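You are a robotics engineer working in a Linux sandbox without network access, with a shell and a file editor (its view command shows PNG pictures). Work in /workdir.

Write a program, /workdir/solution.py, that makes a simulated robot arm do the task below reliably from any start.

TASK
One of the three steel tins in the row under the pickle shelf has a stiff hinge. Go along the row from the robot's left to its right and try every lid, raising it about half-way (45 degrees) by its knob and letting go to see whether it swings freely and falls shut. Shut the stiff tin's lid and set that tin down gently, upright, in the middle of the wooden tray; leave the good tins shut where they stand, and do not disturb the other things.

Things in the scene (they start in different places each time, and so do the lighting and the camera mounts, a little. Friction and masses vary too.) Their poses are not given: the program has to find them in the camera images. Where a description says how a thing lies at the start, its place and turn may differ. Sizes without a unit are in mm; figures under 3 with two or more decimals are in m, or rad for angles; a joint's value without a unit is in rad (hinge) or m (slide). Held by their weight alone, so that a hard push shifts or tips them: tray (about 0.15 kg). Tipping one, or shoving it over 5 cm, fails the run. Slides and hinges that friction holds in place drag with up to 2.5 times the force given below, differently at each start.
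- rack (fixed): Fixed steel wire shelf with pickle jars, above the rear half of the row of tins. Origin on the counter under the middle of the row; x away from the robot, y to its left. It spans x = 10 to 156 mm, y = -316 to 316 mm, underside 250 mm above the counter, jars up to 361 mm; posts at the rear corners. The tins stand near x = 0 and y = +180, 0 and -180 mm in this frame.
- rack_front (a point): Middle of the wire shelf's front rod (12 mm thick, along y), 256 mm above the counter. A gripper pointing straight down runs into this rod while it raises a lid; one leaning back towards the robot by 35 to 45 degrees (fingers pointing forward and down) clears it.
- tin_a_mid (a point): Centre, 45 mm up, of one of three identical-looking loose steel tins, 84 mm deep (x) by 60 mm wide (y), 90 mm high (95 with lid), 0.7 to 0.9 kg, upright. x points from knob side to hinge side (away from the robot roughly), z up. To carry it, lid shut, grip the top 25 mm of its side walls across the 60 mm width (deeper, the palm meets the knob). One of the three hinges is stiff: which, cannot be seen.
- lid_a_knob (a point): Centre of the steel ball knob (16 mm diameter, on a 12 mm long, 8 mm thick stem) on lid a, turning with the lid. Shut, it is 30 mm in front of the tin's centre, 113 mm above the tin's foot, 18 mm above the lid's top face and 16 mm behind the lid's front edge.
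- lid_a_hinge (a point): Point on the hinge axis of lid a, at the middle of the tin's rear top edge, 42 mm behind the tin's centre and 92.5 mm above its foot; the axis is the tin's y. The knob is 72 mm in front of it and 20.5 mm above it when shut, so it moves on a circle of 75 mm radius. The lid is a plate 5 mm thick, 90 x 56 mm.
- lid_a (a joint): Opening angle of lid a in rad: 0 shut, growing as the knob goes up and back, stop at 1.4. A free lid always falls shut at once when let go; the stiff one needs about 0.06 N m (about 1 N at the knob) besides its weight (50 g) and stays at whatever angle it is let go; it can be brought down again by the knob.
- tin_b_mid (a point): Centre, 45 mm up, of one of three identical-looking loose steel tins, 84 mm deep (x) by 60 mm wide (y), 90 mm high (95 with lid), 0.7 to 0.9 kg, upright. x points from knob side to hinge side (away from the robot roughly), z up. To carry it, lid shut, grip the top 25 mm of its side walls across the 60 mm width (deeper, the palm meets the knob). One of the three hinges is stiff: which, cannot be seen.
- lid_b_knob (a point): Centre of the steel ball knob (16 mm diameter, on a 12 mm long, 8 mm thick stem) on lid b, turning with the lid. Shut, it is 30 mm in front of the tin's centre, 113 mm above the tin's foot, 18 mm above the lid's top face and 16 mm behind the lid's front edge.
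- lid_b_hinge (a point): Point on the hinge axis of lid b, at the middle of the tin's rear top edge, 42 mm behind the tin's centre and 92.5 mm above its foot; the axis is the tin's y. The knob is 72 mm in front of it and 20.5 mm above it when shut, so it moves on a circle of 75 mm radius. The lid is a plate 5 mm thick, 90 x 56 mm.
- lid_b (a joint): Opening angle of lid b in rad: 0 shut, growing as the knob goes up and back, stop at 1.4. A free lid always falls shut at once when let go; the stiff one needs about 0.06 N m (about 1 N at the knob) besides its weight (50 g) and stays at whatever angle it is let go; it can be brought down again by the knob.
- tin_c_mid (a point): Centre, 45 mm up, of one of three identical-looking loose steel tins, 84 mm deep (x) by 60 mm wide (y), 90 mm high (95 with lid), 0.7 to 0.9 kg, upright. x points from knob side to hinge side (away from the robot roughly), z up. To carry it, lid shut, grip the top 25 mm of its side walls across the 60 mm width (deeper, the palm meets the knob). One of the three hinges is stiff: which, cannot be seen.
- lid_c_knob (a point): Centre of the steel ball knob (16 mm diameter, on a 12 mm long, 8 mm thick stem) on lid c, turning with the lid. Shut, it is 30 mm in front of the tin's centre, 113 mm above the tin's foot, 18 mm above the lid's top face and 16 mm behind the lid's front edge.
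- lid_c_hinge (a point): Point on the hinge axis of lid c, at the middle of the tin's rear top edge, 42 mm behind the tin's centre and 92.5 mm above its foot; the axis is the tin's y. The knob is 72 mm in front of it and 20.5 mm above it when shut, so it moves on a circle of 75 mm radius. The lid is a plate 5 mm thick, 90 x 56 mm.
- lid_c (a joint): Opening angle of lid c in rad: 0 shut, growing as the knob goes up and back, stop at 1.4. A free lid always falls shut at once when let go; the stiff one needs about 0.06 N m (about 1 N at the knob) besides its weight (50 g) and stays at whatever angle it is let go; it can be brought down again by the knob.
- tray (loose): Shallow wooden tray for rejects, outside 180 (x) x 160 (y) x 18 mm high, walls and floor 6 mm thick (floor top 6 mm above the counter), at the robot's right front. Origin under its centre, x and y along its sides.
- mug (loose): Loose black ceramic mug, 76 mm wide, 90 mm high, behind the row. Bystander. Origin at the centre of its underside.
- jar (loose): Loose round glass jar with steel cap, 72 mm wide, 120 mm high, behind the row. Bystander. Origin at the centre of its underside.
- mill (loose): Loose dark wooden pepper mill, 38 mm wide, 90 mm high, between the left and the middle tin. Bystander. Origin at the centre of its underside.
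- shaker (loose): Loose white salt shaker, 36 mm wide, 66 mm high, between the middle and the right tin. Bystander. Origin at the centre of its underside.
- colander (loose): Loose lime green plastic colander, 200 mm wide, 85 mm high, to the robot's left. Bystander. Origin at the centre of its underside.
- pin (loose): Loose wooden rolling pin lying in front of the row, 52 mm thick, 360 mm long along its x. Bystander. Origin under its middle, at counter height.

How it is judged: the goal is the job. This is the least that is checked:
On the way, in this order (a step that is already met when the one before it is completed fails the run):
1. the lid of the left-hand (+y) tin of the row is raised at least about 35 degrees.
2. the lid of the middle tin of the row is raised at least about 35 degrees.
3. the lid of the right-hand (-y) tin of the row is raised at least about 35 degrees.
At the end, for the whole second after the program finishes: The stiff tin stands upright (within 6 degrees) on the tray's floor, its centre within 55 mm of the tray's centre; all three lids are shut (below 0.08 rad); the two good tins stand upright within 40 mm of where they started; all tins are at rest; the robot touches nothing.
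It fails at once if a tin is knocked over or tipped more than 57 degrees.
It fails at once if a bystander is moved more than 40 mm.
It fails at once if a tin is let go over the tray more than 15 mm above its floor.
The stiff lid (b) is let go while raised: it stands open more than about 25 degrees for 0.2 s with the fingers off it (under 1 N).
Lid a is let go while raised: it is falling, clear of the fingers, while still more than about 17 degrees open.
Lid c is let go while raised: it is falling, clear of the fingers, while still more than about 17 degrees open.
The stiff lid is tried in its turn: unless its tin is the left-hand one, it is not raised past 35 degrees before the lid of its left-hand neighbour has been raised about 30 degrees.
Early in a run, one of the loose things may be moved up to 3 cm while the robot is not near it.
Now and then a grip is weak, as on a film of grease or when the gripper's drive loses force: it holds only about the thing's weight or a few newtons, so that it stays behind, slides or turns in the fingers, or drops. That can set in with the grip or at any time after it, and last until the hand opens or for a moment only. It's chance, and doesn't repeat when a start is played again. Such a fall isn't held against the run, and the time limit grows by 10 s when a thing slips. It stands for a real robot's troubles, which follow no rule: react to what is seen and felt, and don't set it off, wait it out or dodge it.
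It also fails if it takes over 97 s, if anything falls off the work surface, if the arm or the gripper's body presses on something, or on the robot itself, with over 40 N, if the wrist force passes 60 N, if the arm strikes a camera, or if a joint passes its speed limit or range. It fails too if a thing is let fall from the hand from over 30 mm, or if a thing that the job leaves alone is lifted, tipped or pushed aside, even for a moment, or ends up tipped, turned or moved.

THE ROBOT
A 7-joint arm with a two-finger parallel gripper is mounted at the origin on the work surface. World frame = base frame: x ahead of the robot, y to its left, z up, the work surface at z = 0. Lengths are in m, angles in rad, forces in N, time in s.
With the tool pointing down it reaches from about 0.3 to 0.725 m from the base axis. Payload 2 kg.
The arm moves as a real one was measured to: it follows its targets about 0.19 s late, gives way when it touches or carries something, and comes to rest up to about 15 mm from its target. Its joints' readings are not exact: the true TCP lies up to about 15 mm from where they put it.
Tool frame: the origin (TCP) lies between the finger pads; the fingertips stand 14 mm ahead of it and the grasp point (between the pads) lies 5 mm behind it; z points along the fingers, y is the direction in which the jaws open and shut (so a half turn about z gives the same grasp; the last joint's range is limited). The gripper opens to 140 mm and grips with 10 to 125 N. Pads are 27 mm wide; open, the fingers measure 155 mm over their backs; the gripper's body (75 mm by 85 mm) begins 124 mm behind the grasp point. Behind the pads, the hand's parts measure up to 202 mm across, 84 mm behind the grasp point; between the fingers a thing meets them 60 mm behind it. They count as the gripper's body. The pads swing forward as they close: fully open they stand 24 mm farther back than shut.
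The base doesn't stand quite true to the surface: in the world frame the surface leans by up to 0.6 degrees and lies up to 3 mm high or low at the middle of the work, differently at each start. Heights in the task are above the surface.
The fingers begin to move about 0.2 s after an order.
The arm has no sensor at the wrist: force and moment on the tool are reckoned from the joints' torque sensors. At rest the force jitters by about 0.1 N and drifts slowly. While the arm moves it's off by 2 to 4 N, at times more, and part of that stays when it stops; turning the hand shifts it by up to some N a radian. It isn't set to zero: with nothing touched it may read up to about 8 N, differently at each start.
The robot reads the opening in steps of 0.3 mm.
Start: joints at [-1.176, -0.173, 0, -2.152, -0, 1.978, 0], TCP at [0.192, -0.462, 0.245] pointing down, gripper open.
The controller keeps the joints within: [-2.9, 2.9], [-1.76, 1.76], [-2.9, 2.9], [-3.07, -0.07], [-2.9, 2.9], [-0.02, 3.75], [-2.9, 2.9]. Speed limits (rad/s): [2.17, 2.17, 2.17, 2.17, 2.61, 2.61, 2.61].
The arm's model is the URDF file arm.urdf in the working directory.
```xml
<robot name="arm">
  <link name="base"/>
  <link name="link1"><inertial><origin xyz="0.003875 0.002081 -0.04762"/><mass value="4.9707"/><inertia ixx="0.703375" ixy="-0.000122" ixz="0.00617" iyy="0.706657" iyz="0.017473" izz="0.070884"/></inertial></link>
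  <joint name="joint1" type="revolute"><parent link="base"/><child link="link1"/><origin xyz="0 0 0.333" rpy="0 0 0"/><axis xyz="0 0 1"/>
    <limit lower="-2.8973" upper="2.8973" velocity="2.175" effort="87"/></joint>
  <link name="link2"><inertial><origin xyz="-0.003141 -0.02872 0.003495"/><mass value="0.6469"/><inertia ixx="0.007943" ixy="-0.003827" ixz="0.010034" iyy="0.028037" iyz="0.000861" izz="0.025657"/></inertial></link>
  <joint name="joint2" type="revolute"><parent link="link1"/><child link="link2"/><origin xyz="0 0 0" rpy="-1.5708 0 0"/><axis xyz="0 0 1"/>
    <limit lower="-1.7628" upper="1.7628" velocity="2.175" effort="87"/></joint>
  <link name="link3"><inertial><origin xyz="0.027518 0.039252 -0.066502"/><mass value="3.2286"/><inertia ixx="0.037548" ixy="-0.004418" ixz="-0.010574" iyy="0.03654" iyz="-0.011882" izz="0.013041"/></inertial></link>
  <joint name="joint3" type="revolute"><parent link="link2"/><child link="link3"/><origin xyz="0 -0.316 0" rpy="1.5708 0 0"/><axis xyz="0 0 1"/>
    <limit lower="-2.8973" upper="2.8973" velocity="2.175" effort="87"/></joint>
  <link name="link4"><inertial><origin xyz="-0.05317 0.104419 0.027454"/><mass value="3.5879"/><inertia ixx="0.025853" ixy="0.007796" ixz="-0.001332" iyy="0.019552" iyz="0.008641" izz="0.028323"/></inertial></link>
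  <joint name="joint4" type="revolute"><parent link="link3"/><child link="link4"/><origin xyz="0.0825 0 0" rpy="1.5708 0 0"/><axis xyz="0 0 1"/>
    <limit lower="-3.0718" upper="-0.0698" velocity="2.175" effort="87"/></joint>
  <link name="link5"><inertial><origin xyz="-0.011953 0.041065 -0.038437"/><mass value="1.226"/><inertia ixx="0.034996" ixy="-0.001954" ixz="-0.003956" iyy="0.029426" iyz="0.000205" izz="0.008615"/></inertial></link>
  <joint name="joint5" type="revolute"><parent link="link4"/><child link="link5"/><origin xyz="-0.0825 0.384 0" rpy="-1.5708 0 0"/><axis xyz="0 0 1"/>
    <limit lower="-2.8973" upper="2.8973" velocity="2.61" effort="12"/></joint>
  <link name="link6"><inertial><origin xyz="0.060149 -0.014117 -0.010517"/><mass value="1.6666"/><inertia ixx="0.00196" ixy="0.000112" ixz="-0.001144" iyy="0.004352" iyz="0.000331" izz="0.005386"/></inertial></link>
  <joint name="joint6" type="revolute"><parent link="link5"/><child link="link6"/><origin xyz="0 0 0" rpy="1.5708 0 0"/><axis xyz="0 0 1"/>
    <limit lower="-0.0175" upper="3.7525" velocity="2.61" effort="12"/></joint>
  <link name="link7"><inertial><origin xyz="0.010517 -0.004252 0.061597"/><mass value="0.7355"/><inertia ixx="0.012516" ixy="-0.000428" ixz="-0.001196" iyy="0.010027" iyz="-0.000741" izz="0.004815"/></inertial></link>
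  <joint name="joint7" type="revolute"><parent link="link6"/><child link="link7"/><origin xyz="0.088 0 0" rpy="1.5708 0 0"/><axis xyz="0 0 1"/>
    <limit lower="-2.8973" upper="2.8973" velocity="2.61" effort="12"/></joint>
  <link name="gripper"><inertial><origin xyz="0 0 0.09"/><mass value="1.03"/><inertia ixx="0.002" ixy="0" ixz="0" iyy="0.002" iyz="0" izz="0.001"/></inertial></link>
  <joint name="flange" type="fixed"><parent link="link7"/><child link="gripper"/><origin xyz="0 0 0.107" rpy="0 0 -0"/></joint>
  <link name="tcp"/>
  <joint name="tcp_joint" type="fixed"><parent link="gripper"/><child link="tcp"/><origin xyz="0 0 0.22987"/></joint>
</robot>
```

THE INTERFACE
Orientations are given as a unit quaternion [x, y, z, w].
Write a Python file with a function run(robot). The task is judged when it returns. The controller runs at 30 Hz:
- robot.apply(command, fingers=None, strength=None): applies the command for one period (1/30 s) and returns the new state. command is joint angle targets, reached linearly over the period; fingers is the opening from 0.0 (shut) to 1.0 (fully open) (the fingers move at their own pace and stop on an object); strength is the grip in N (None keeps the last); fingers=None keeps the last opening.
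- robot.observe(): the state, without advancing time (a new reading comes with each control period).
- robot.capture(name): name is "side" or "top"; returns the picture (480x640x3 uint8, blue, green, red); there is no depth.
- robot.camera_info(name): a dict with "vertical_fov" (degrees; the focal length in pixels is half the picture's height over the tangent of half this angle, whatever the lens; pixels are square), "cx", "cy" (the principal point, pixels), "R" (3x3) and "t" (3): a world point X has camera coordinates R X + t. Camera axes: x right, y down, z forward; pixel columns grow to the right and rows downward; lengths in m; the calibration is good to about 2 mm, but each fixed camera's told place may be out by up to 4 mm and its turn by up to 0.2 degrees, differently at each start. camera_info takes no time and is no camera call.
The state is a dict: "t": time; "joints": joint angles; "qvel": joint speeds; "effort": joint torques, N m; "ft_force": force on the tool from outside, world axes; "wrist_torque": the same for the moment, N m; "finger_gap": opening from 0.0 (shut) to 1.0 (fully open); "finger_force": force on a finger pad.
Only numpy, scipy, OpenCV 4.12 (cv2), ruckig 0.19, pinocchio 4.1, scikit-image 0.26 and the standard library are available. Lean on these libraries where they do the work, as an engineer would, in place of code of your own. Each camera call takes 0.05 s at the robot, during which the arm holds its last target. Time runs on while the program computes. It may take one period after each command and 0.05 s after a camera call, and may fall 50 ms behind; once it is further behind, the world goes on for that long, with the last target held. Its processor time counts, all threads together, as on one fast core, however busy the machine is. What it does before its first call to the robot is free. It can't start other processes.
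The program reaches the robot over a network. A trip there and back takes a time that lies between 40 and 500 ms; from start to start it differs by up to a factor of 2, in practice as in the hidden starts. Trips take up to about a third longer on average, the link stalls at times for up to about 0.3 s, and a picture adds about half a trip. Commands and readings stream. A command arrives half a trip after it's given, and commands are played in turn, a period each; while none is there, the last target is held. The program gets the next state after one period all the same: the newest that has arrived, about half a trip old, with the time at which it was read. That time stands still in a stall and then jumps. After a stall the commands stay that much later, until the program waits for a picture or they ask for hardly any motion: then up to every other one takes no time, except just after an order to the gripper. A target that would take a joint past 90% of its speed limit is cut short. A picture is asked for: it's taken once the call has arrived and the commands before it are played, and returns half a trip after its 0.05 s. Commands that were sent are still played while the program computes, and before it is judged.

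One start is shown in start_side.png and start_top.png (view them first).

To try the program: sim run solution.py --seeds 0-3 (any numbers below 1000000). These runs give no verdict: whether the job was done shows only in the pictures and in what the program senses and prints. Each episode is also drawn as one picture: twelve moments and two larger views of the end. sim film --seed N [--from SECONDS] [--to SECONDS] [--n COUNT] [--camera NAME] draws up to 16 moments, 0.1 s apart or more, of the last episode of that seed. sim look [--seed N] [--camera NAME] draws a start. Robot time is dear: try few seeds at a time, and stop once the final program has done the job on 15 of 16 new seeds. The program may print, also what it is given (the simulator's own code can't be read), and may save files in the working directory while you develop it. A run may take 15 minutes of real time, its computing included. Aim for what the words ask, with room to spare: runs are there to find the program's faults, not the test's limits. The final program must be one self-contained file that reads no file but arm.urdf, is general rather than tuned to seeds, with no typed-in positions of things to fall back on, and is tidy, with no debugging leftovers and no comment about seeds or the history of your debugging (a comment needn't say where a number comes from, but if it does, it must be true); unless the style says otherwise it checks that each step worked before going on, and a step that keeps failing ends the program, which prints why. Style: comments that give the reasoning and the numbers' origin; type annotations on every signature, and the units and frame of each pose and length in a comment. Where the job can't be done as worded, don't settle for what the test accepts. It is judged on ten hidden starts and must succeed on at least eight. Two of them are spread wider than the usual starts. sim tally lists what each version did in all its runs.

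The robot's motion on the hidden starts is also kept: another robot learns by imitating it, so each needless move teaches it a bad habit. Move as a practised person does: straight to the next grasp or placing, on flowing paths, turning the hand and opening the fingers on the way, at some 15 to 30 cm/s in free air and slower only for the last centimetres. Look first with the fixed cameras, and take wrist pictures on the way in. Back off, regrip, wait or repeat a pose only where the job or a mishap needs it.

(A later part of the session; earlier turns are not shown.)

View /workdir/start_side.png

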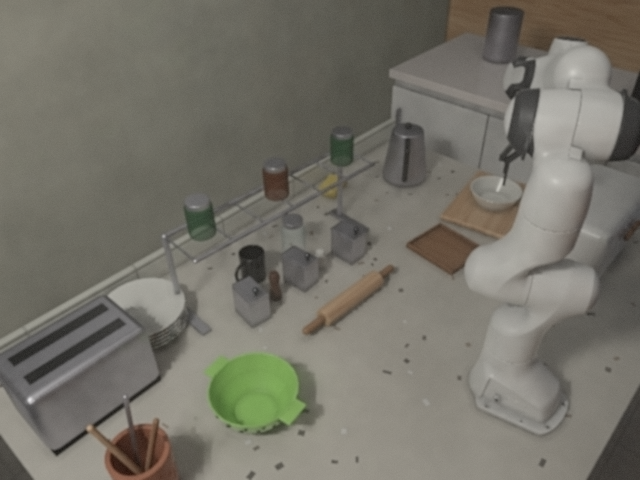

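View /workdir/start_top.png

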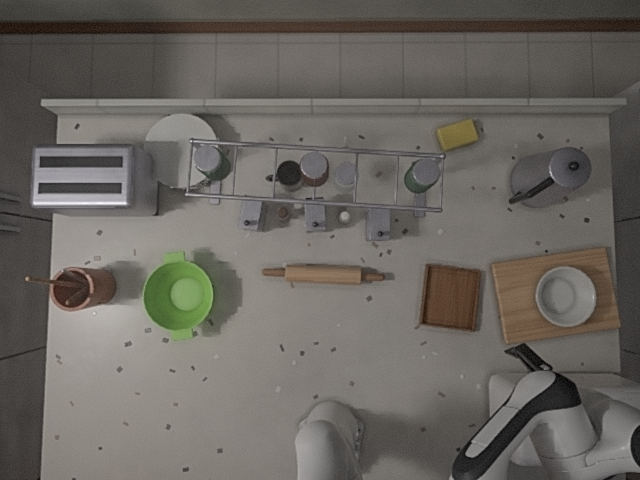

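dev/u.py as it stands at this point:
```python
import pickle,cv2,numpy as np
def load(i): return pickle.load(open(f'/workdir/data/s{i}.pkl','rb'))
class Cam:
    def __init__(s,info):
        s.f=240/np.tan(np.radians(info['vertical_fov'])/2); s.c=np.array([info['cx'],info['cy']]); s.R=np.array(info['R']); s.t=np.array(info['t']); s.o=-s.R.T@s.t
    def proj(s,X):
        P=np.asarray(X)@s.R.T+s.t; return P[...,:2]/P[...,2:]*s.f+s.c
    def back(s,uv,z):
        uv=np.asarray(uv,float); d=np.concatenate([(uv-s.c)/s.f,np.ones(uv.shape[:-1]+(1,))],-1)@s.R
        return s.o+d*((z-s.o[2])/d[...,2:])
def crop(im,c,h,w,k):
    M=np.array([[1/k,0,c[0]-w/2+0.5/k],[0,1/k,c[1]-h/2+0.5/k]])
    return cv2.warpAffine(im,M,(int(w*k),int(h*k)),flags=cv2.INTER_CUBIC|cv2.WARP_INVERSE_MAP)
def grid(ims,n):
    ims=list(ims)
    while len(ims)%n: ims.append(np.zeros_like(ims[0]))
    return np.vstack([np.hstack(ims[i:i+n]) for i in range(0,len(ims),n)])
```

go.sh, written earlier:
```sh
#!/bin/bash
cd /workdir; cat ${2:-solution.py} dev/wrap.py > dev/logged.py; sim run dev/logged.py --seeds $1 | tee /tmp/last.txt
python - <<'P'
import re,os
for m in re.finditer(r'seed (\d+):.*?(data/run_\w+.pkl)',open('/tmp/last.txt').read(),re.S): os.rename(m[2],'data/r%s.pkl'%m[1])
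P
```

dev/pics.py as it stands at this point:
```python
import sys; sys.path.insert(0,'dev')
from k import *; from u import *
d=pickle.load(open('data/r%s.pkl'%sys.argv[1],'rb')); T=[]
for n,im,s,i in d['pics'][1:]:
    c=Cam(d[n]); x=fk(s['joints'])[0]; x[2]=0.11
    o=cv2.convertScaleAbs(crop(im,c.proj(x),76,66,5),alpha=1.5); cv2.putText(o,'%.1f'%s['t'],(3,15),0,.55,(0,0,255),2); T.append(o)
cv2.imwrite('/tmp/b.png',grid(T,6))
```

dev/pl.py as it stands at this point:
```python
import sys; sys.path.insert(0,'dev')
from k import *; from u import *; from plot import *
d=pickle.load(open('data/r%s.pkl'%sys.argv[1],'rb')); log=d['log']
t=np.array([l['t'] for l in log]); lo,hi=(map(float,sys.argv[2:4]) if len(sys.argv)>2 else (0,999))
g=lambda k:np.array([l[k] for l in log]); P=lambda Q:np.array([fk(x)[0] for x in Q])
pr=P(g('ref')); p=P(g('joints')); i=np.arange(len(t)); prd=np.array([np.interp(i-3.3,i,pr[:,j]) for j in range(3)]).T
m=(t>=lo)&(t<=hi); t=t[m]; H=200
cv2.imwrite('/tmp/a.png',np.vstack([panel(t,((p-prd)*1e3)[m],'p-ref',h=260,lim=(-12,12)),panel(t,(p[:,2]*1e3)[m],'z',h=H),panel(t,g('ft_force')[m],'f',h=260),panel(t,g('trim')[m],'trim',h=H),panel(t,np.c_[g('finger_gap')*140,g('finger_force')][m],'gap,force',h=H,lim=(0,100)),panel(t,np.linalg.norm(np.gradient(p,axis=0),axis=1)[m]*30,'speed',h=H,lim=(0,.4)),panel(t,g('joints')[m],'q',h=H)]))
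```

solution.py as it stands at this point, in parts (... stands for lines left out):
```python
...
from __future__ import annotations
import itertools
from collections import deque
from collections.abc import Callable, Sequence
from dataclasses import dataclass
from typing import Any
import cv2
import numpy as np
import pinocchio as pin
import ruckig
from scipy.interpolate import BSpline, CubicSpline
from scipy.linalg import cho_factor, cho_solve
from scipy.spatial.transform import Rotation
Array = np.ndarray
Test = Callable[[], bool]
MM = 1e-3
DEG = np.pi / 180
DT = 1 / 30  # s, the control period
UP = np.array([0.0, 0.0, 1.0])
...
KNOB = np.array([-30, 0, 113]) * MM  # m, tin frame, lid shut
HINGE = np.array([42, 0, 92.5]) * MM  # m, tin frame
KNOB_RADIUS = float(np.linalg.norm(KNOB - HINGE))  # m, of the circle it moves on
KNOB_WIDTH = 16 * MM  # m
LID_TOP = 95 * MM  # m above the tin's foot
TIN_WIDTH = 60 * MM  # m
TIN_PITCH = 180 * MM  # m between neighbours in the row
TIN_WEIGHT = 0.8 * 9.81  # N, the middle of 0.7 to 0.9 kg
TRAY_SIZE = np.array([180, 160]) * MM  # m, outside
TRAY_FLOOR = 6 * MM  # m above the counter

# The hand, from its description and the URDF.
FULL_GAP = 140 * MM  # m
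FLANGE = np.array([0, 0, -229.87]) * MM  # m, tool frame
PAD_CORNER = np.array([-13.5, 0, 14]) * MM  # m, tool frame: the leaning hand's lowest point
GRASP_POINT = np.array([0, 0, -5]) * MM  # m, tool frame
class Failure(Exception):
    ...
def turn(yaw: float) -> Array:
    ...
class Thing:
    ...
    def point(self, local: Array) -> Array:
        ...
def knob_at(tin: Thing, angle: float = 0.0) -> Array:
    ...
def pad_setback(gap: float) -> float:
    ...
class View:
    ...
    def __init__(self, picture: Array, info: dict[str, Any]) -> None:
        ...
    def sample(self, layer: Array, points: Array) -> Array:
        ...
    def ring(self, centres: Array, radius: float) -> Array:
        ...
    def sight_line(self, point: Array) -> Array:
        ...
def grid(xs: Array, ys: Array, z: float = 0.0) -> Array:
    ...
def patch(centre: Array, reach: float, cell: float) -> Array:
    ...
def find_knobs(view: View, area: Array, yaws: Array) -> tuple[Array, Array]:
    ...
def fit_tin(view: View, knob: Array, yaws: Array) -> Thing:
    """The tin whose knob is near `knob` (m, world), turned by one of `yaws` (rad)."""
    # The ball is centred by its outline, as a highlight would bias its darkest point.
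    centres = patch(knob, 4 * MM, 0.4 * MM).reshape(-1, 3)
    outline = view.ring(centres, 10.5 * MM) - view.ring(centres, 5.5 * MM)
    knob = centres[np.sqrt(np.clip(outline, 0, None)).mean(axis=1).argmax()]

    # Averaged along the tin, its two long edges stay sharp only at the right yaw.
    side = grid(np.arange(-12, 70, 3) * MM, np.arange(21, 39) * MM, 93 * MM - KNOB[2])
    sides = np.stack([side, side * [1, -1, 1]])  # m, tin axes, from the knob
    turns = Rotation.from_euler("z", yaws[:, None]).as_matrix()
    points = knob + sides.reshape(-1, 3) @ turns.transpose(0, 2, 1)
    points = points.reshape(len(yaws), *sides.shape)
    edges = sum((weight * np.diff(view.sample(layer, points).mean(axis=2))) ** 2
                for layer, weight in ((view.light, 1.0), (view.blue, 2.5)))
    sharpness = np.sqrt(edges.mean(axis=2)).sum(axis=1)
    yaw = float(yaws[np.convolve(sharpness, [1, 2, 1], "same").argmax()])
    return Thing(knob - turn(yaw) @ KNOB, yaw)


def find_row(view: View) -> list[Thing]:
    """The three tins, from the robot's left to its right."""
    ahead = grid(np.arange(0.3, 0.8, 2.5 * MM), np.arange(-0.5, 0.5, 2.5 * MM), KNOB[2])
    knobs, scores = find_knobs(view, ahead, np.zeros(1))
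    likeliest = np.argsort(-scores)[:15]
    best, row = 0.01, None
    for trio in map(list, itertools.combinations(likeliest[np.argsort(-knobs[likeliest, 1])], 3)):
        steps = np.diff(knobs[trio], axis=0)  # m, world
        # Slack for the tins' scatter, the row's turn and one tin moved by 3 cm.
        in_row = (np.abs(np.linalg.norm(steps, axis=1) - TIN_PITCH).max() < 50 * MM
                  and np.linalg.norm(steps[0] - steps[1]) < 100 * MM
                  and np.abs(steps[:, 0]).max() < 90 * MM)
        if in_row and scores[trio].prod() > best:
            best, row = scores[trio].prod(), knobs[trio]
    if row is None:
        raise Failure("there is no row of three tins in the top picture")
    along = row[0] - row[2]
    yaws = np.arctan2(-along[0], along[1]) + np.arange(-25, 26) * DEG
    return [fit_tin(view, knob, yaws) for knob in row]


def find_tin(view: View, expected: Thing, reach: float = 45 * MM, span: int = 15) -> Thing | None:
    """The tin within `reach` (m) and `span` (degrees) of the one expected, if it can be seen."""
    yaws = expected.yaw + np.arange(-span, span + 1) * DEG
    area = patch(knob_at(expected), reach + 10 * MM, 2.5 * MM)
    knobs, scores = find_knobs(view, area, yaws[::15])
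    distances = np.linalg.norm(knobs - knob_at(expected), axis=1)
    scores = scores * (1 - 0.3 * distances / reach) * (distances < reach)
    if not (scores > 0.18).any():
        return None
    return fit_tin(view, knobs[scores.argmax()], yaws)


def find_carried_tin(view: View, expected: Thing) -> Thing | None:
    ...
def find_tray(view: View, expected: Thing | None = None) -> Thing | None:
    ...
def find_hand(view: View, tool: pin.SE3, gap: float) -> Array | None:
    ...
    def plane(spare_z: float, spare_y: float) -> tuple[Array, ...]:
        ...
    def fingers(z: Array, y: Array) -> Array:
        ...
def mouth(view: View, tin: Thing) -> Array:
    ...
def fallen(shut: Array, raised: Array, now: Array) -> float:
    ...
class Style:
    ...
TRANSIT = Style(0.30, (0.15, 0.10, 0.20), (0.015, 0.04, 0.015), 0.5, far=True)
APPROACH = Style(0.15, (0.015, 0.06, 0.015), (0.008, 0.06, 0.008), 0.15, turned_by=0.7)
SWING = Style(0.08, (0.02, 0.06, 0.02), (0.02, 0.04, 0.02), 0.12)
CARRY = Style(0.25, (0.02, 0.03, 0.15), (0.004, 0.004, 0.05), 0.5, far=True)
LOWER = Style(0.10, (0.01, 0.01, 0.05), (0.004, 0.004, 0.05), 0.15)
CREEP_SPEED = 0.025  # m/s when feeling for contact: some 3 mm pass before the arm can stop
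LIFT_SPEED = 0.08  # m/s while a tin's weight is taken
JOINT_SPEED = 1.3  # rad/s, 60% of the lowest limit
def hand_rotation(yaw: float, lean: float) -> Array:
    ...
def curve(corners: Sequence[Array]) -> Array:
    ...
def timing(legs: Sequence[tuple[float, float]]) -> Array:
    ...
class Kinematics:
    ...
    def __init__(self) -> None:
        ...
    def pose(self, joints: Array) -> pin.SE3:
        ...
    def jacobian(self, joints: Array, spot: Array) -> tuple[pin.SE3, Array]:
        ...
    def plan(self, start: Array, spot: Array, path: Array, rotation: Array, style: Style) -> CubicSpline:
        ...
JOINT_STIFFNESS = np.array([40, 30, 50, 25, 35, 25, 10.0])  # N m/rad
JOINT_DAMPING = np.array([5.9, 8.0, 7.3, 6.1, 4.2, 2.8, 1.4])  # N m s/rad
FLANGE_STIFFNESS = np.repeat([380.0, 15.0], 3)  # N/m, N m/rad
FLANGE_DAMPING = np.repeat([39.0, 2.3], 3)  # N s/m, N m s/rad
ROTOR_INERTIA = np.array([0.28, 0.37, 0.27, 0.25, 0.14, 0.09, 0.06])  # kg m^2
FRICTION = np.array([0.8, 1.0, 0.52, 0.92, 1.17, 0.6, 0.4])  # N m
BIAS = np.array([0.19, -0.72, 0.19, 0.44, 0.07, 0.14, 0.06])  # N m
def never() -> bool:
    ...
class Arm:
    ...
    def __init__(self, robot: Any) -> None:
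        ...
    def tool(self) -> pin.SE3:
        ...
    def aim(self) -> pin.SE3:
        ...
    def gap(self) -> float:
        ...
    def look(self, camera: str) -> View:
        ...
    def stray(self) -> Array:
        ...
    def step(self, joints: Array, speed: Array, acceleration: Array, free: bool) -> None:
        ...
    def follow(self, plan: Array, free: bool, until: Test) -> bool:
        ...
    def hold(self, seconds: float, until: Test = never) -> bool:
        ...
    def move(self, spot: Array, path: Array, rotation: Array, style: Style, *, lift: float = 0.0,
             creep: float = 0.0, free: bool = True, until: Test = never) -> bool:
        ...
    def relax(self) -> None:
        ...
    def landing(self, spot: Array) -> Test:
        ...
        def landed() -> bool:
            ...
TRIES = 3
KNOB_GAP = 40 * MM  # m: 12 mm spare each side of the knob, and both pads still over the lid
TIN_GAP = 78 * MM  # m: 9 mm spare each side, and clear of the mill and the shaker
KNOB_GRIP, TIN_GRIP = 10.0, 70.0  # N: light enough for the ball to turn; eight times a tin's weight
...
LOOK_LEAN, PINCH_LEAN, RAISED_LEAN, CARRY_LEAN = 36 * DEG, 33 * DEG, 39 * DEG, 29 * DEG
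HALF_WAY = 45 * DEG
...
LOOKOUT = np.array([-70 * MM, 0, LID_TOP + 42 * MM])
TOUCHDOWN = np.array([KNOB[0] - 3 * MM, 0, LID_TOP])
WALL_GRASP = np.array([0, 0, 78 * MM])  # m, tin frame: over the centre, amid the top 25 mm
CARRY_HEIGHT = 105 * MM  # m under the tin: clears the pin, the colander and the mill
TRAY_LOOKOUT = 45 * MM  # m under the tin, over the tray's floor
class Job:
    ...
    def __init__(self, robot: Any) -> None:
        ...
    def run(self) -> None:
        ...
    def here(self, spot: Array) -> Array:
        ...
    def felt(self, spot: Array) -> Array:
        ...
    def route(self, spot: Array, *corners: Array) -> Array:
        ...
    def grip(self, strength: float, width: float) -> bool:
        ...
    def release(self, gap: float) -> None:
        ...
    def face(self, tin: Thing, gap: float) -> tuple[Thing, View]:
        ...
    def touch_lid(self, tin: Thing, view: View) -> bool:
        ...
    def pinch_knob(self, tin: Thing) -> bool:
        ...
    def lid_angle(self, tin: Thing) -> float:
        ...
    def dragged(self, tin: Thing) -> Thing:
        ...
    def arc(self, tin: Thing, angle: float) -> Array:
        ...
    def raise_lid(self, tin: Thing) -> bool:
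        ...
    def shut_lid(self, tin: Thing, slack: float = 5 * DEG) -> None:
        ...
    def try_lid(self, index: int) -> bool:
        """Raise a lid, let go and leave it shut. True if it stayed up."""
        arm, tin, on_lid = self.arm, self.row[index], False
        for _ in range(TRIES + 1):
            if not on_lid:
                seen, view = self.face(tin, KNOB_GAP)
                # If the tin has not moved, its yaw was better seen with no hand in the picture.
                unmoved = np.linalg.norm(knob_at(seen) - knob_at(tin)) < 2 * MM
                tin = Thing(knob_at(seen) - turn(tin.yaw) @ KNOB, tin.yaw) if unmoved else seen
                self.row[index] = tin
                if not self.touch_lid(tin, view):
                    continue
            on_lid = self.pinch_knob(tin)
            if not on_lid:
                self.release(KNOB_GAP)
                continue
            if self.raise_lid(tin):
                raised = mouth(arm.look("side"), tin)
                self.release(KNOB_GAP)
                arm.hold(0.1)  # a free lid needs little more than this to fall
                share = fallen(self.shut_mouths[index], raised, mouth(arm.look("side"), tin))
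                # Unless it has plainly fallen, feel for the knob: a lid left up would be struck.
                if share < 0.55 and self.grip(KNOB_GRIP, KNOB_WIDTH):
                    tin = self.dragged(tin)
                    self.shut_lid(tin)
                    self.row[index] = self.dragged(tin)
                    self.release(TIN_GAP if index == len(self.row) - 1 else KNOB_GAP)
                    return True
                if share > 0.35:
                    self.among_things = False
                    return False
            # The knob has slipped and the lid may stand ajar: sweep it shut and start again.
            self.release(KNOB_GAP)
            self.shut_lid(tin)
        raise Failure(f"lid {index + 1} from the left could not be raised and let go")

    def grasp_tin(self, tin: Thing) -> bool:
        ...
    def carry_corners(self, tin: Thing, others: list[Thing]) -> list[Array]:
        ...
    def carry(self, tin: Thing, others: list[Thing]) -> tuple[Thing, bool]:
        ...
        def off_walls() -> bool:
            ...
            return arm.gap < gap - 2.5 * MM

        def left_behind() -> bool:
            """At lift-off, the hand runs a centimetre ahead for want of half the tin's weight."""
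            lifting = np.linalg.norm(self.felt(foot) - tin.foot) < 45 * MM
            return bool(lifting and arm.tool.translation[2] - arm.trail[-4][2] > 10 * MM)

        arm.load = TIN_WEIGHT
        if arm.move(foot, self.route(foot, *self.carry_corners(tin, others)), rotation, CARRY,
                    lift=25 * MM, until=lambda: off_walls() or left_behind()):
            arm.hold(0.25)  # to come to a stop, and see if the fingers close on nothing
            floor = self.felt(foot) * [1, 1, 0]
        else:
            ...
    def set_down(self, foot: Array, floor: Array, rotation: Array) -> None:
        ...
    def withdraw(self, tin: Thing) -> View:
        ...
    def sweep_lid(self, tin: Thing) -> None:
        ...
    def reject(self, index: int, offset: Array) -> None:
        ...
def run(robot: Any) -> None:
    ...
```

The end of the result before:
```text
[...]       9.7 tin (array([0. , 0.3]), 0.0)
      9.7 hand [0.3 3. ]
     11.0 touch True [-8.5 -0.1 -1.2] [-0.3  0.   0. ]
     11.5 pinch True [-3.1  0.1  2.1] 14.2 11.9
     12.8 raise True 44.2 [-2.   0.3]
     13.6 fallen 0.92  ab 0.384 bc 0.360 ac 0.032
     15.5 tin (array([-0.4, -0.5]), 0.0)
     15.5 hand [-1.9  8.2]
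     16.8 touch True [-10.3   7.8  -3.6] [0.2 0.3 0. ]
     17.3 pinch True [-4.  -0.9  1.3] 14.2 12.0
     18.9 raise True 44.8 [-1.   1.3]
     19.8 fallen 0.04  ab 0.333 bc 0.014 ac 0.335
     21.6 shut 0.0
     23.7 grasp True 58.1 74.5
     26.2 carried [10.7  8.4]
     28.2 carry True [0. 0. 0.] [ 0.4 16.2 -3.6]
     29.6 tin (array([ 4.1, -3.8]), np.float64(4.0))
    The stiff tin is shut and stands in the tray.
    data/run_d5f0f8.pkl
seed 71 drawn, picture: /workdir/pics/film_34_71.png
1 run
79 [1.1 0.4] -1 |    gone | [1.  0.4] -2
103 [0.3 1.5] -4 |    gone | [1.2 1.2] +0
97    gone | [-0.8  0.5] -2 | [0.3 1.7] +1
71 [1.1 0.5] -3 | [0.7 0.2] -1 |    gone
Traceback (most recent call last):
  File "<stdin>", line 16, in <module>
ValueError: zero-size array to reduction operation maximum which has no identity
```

```bash
cd /workdir; cat > dev/yawt.py <<'E'
import sys; sys.path[:0]=['dev','.']
from u import *; import solution as S
np.set_printoptions(precision=1,suppress=True,linewidth=200)
T=[];E=[]
def draw(im,info,ts,txt):
    c=Cam(info); ce=np.round(c.proj(ts[0].foot+[0,0,.095])); o=cv2.convertScaleAbs(crop(im,ce,56,50,7),alpha=1.6)
    for r,col in zip(ts,((0,255,0),(0,0,255))):
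      for p in np.round((c.proj(r.point(S.grid(np.arange(-46,45,10)*1e-3,np.array([-.029,.029]),.093).reshape(-1,3)))-ce+[25,28])*7).astype(int): cv2.circle(o,tuple(p),1,col,-1)
    cv2.putText(o,txt,(3,15),0,.55,(0,0,255),2); T.append(o)
for sd in (1,3,4,5,6,7,8,9,79,103,97,71):
    d=pickle.load(open('data/r%s.pkl'%sd,'rb')); tops=[p for p in d['pics'] if p[0]=='top']; row=S.find_row(S.View(tops[0][1],d['top']))
    for t,p in zip(row,tops[1:4]):
        n=S.find_tin(S.View(p[1],d['top']),t); E.append((n.yaw-t.yaw)/S.DEG)
        if abs(E[-1])>1.5: draw(p[1],d['top'],[t,n],str(sd))
    if sd==103: draw(tops[4][1],d['top'],[row[1],S.find_tin(S.View(tops[4][1],d['top']),row[1])],'103 stiff')
print(np.array(E),np.std(E))
info=load(0)['top_info'];ks=[];mg=[]
for sd in range(18,111):
    im=cv2.imread('data/looks/%d.png'%sd); v=S.View(im,info)
    for t in S.find_row(v):
        k,s=S.find_knobs(v,S.patch(S.knob_at(t),.055,.0025),t.yaw+np.radians([-15,0,15])); dd=np.linalg.norm(k-S.knob_at(t),axis=1); a=s[dd<.005].max(initial=1e-3); b=s[dd>.008].max(initial=0)
        ks.append((round(float(a),2),sd)); mg.append((round(float(b/a),2),sd))
        if a<.5: draw(im,info,[t],'look %d'%sd); print(sd,(k-S.knob_at(t))[s>0.05]*1e3,s[s>0.05])
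print(sorted(ks)[:8]); print(sorted(mg)[-8:])
cv2.imwrite('/tmp/a.png',grid(T,5))
E
python dev/yawt.py
```

View /tmp/a.png

```text
[ 0.  0.  0.  1. -1. -1.  0.  1.  0.  1.  3. -1.  0.  0.  0.  0.  1.  1.  0.  0.  0.  0.  0. -1.  0. -1.  0.  0.  0.  0. -2. -1. -6.  0.  0.  0.] 1.2801909579781012
34 [[  0.  -5.   0.]
 [ 35. -30.   0.]] [0.8 0.1]
36 [[-2.5 -5.   0. ]] [0.8]
46 [[ 0. -5.  0.]] [0.9]
46 [[  0.   -5.    0. ]
 [  5.  -27.5   0. ]] [1.  0.1]
50 [[ 0. -5.  0.]] [1.]
79 [[ 0.  -2.5  0. ]] [0.5]
88 [[ 0. -5.  0.]] [1.]
88 [[ 0.  -5.   0. ]
 [27.5 37.5  0. ]] [1.  0.2]
103 [[ 0. -5.  0.]] [0.9]
[(0.0, 34), (0.0, 36), (0.0, 46), (0.0, 46), (0.0, 50), (0.0, 88), (0.0, 88), (0.0, 103)]
[(0.7, 30), (0.82, 83), (18.72, 88), (22.73, 103), (42.56, 46), (55.87, 34), (117.45, 46), (151.67, 88)]
```

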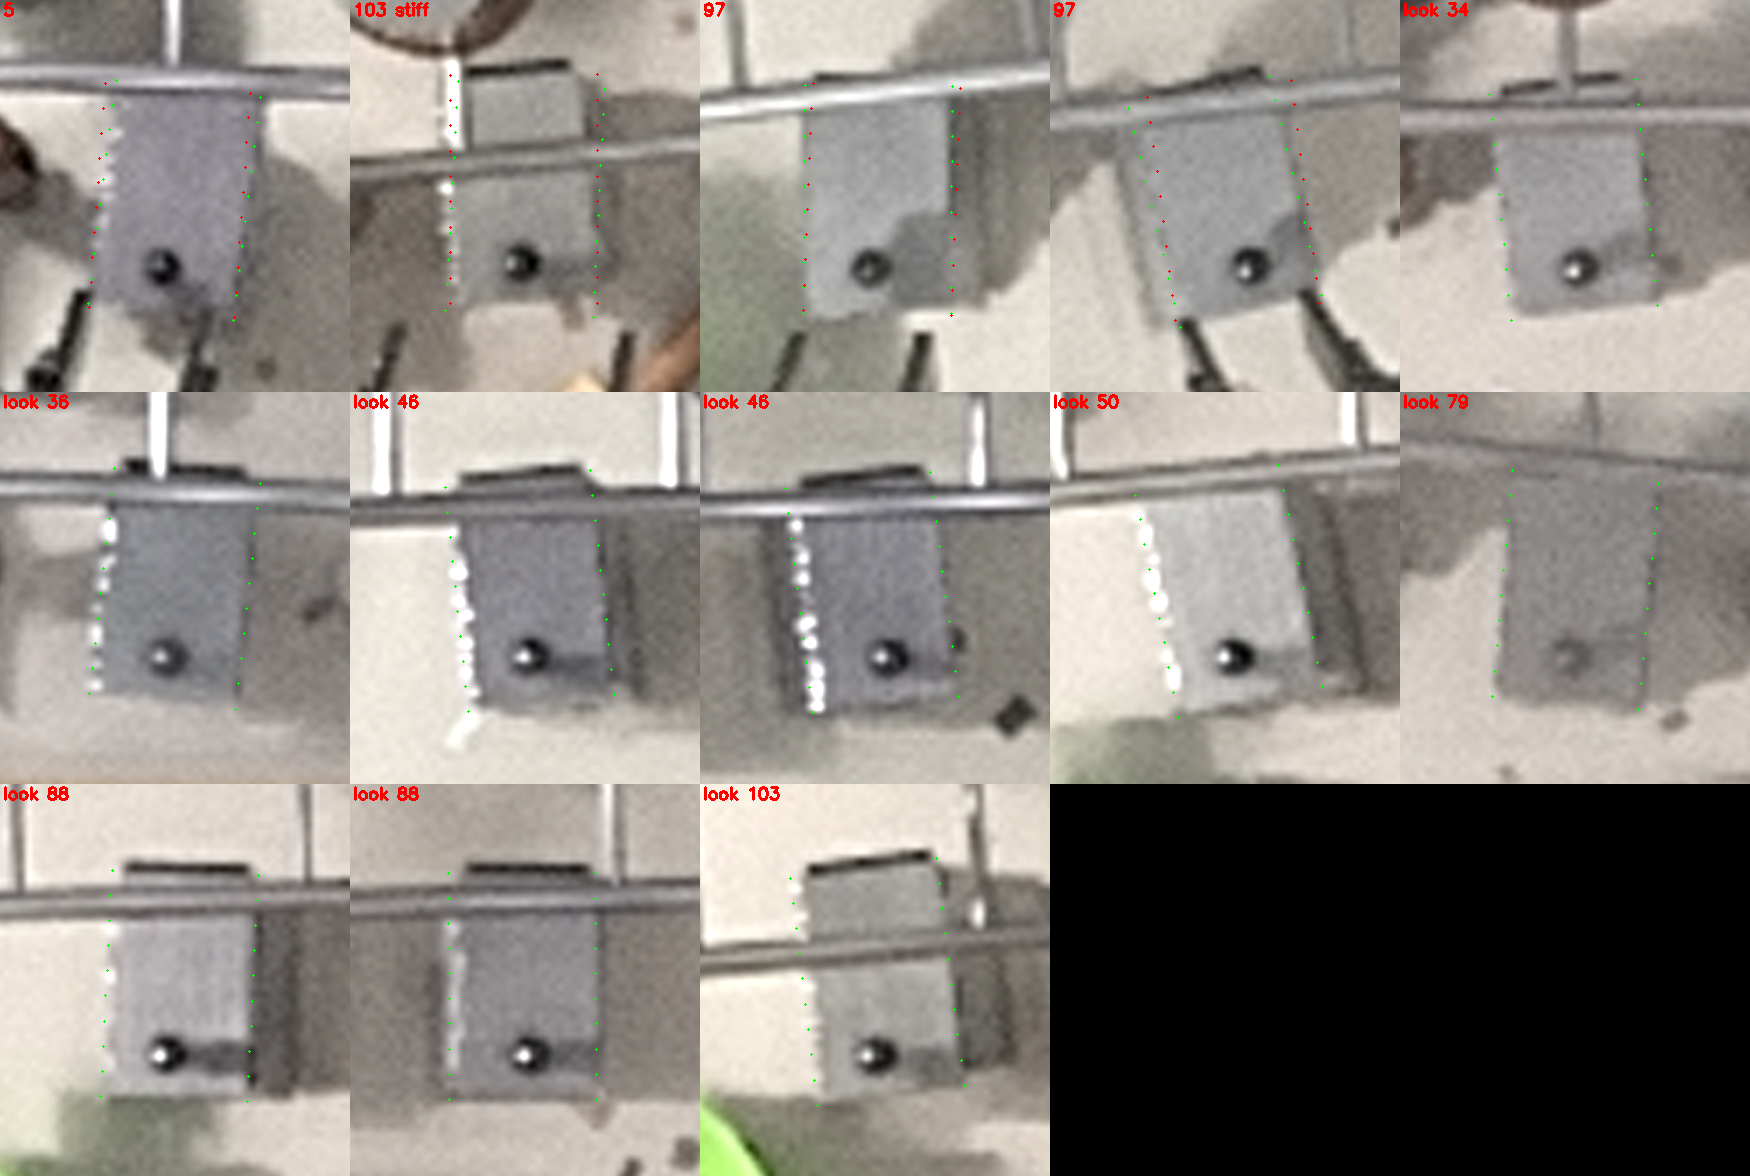

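```bash
cd /workdir; cp solution.py dev/v2.py; python - <<'E'
s=open('solution.py').read()
def rep(a,b):
    global s
    assert s.count(a)==1,(s.count(a),a); s=s.replace(a,b)
rep("patch(knob, 4 * MM, 0.4 * MM)","patch(knob, 7 * MM, 0.5 * MM)")
i=s.index("    # Averaged along the tin"); j=s.index("    yaw = float(yaws[np.convolve")
s=s[:i]+'''    # Averaged along the tin, its two long edges stay sharp only at the right yaw. Steps are
    # capped, so that a glint, a shadow or a shelf wire along part of an edge cannot outvote it.
    side = grid(np.arange(-12, 70, 3) * MM, np.arange(23, 37) * MM, 93 * MM - KNOB[2])
    sides = np.stack([side, side * [1, -1, 1]])  # m, tin axes, from the knob
    turns = Rotation.from_euler("z", yaws[:, None]).as_matrix()
    points = knob + sides.reshape(-1, 3) @ turns.transpose(0, 2, 1)
    points = points.reshape(len(yaws), *sides.shape)
    edges = sum(np.tanh(np.diff(view.sample(layer, points)) / cap).mean(axis=2) ** 2
                for layer, cap in ((view.light, 0.05), (view.blue, 0.02)))
    sharpness = np.sqrt(edges.mean(axis=2)).sum(axis=1)
'''+s[j:]
rep("best, row = 0.01, None","best, row = 0.003, None"); rep("(scores > 0.18)","(scores > 0.12)")
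open('solution.py','w').write(s)
E
cat > dev/yaw2.py <<'E'
import sys; sys.path[:0]=['dev','.']
from u import *; import solution as S, v2
np.set_printoptions(precision=1,suppress=True,linewidth=200)
T=[];E=[]
def draw(im,info,ts,txt):
    c=Cam(info); ce=np.round(c.proj(ts[0].foot+[0,0,.095])); o=cv2.convertScaleAbs(crop(im,ce,48,40,7),alpha=1.6)
    for r,col in zip(ts,((0,255,0),(0,0,255))):
      for p in np.round((c.proj(r.point(S.grid(np.arange(-46,45,10)*1e-3,np.array([-.029,.029]),.093).reshape(-1,3)))-ce+[20,24])*7).astype(int): cv2.circle(o,tuple(p),2,col,-1)
    cv2.putText(o,txt,(3,15),0,.55,(0,0,255),2); T.append(o)
for sd in (1,3,4,5,6,7,8,9,79,103,97,71):
    d=pickle.load(open('data/r%s.pkl'%sd,'rb')); tops=[p for p in d['pics'] if p[0]=='top']; row=S.find_row(S.View(tops[0][1],d['top']))
    for t,p in zip(row,tops[1:4]):
        n=S.find_tin(S.View(p[1],d['top']),t); E.append((n.yaw-t.yaw)/S.DEG)
print(np.array(E),np.std(E))
info=load(0)['top_info'];E=[]
for sd in range(111):
    im=cv2.imread('data/looks/%d.png'%sd) if sd>17 else load(sd)['top'][0]; v=S.View(im,info)
    for a,b in zip(S.find_row(v),v2.find_row(v)):
        E.append((a.yaw-b.yaw)/S.DEG)
        if abs(E[-1])>2.5 or np.linalg.norm(S.knob_at(a)-S.knob_at(b))>.002: draw(im,info,[a,b],'%d %.0f %.0f'%(sd,a.yaw/S.DEG,b.yaw/S.DEG))
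print(np.mean(E),np.std(E),len(T))
cv2.imwrite('/tmp/a.png',grid(T[:28],7))
E
python dev/yaw2.py
```

View /tmp/a.png

```text
[ 0.  0.  0.  1. -1.  0.  0.  1.  0.  1.  0.  0.  0. -1.  0.  1.  0.  0.  0.  0.  0. -1.  0. -1.  0. -1.  0.  0.  0. -1. -1. -1.  0.  0. -1.  0.] 0.5846545883291441
-0.11711711711711711 0.9209481216333727 4
```

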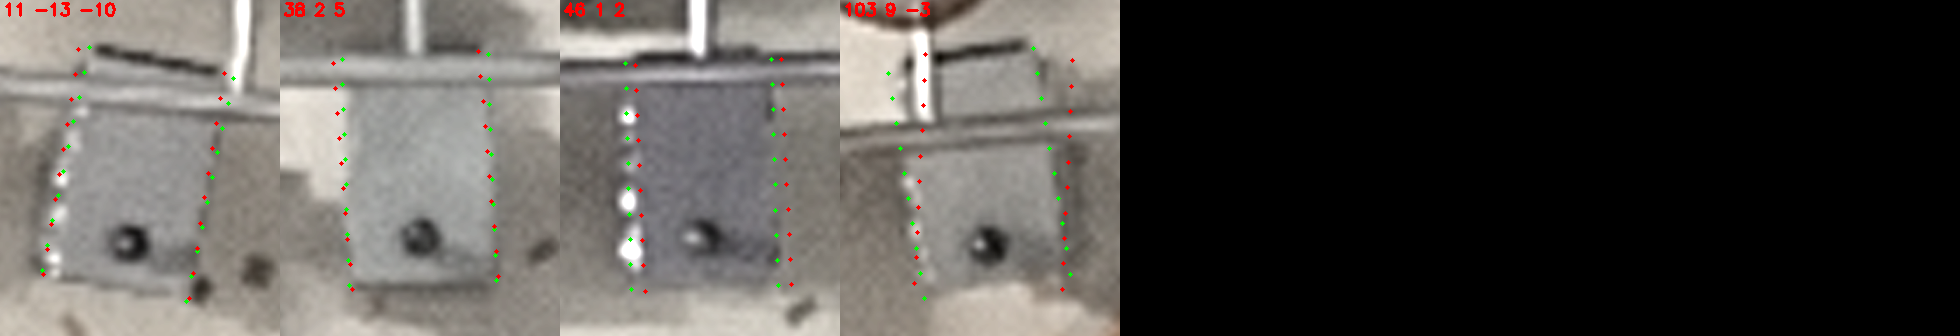

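```bash
cd /workdir; python - <<'E'
s=open('solution.py').read()
i=s.index("                seen, view = self.face(tin, KNOB_GAP)\n"); j=s.index("                self.row[index] = tin\n",i)
s=s[:i]+"                tin, view = self.face(tin, KNOB_GAP)\n"+s[j:]
open('solution.py','w').write(s)
E
cat > dev/fault.py <<'E'

def _faults(KNOBS, CARRIES):
    F = dict(on=None, raises=0, carries=0, job=None)
    step = Arm.step
    def faulty(a, *args):
        f = F['on']
        if f and not f.get('go') and f['start'](): f['go'] = a.state['t']; f['gap'] = a.state['finger_gap']; print('  fault starts', a.state['t'])
        if f and f.get('go') and a.opening == 0:
            keep = a.strength
            loose = not f.get('over') and not f['stop'](a.state['t'] - f['go'])
            f['over'] = not loose
            a.opening, a.strength = (f['width'] if loose else 0.0), 10.0
            step(a, *args); a.opening, a.strength = 0.0, keep
            if loose: f['last'] = a.state['t']
            if a.state['t'] < f.get('last', 0) + 0.4: a.state = dict(a.state, finger_gap=min(a.state['finger_gap'], f['gap']))
        else:
            if f and f.get('go'): F['on'] = None
            step(a, *args)
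    Arm.step = faulty
    rl, ca = Job.raise_lid, Job.carry
    def raise_lid(j, t):
        F['raises'] += 1
        if F['raises'] in KNOBS: F['on'] = dict(start=lambda: j.lid_angle(t) > 2 * DEG, stop=lambda s: s > 0.5, width=0.02)
        return rl(j, t)
    def carry(j, t, o):
        F['carries'] += 1; mode = CARRIES.get(F['carries']); a = j.arm; z0 = a.tool.translation.copy()
        if mode == 'stay':
            F['on'] = dict(start=lambda: True, stop=lambda s: s > 0.35 and a.tool.translation[2] > z0[2] + 0.02 or s > 1.6, width=0.062); a.hold(0.3)
        if mode == 'pluck':
            F['on'] = dict(start=lambda: True, stop=lambda s: a.tool.translation[2] > z0[2] + 0.022, width=0.062); a.hold(0.3)
            w = globals()['TIN_WEIGHT']; globals()['TIN_WEIGHT'] = 0.0; r = ca(j, t, o); globals()['TIN_WEIGHT'] = w; return r
        if isinstance(mode, float):
            F['on'] = dict(start=lambda: np.linalg.norm((a.tool.translation - j.tray.foot)[:2]) < mode, stop=lambda s: s > 0.2, width=0.063)
        return ca(j, t, o)
    Job.raise_lid, Job.carry = raise_lid, carry
E
(cat solution.py dev/fault.py; echo "_faults({1,3,5},{1:'stay',2:'pluck'})") > /tmp/x.py; dev/go.sh 7 /tmp/x.py
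```

```text
seed 7: ran (68.55 s, 0.17 s of it while the program computed)
  peaks (forces smoothed over 0.04 s; joint_speed as a share of its limit): {'wrist_N': 9.22, 'joint_speed': 0.5}
  printed:
      0.3 row [[592.0, 284.0, -3], [590.0, 98.0, -8], [572.0, -81.0, 2]] tray [ 428. -246.] -6
      4.0 tin (array([0. , 0.5]), 1.0)
      4.0 hand [-11.1  -5.9]
      5.3 touch True [-10.3  -4.1  -7.9] [-0.  -0.2  0. ]
      5.8 pinch True [-3.3  0.   1.4] 14.2 11.9
      fault starts 6.2
      7.0 raise True 45.1 [-2.  0.]
      7.9 fallen 0.20  ab 0.050 bc 0.013 ac 0.055
     10.1 shut -1.7
     10.6 pinch True [-2.6  0.   1.9] 14.2 12.0
     12.2 raise True 44.6 [-1.1 -1.8]
     13.3 fallen 0.85  ab 0.392 bc 0.342 ac 0.060
     14.9 tin (array([0. , 0.5]), 0.0)
     14.9 hand [1.  1.3]
     16.4 touch True [-9.5 -3.  -5.8] [-0.5 -0.2  0. ]
     16.9 pinch True [-3.3  0.1  2.1] 14.2 11.9
      fault starts 17.3583
     18.1 raise True 45.5 [-3.5  0.7]
     19.1 fallen 0.05  ab 0.244 bc 0.013 ac 0.247
     21.5 shut -2.1
     22.0 pinch True [-2.9 -0.4  3. ] 14.2 12.0
     23.7 raise True 44.9 [-1.3 -1.5]
     24.6 fallen 0.09  ab 0.246 bc 0.025 ac 0.250
     26.4 shut 0.4
     29.0 tin (array([0., 0.]), 0.0)
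     29.0 hand [-0.2  7.5]
     30.4 touch True [-9.8  4.5 -5.3] [0.2 0.2 0. ]
     30.9 pinch True [-3.7 -0.8  1.5] 14.2 12.0
      fault starts 31.1833
     32.0 raise True 44.5 [-2.6 -0.2]
     32.9 fallen 0.25  ab 0.039 bc 0.016 ac 0.049
     35.1 shut -1.7
     35.6 pinch True [-3.4 -0.8  2.2] 14.2 12.0
     36.9 raise True 44.3 [-2.1 -1.2]
     37.8 fallen 0.73  ab 0.208 bc 0.165 ac 0.060
     39.8 tin (array([ 3.6, -1.1]), -4.0)
     39.8 hand [-1.3  0.9]
     41.7 grasp True 57.8 75.6
      fault starts 41.6833
     43.6 carry False [186.9 348.6  -6. ] [-10.8  -2.1  -5.8]
     47.1 shut -2.0
     48.2 tin (array([6.5, 1.5]), 0.0)
     48.2 hand [ 0.7 -0.3]
     50.1 grasp True 57.8 75.5
      fault starts 50.1333
     52.3 carry False [133.3 341.2  -6. ] [-10.1  -2.4  -5.8]
     53.3 tin (array([50.1,  8.4]), np.float64(-5.0))
     54.4 tin (array([0.1, 0.5]), 1.0)
     54.4 hand [0. 0.]
     56.8 shut -2.0
     57.9 tin (array([-0.6, -3.5]), -8.0)
     57.9 hand [-0.7  0.3]
     60.5 grasp True 59.7 72.1
     63.7 carried [ 8.6 15.7]
     65.7 carry True [0. 0. 0.] [-2.2 13.6 -5.8]
     67.2 tin (array([ 4. , -2.3]), np.float64(8.0))
    The stiff tin is shut and stands in the tray.
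    data/run_7efac4.pkl
seed 7 drawn, picture: /workdir/pics/film_35_7.png
1 run
```

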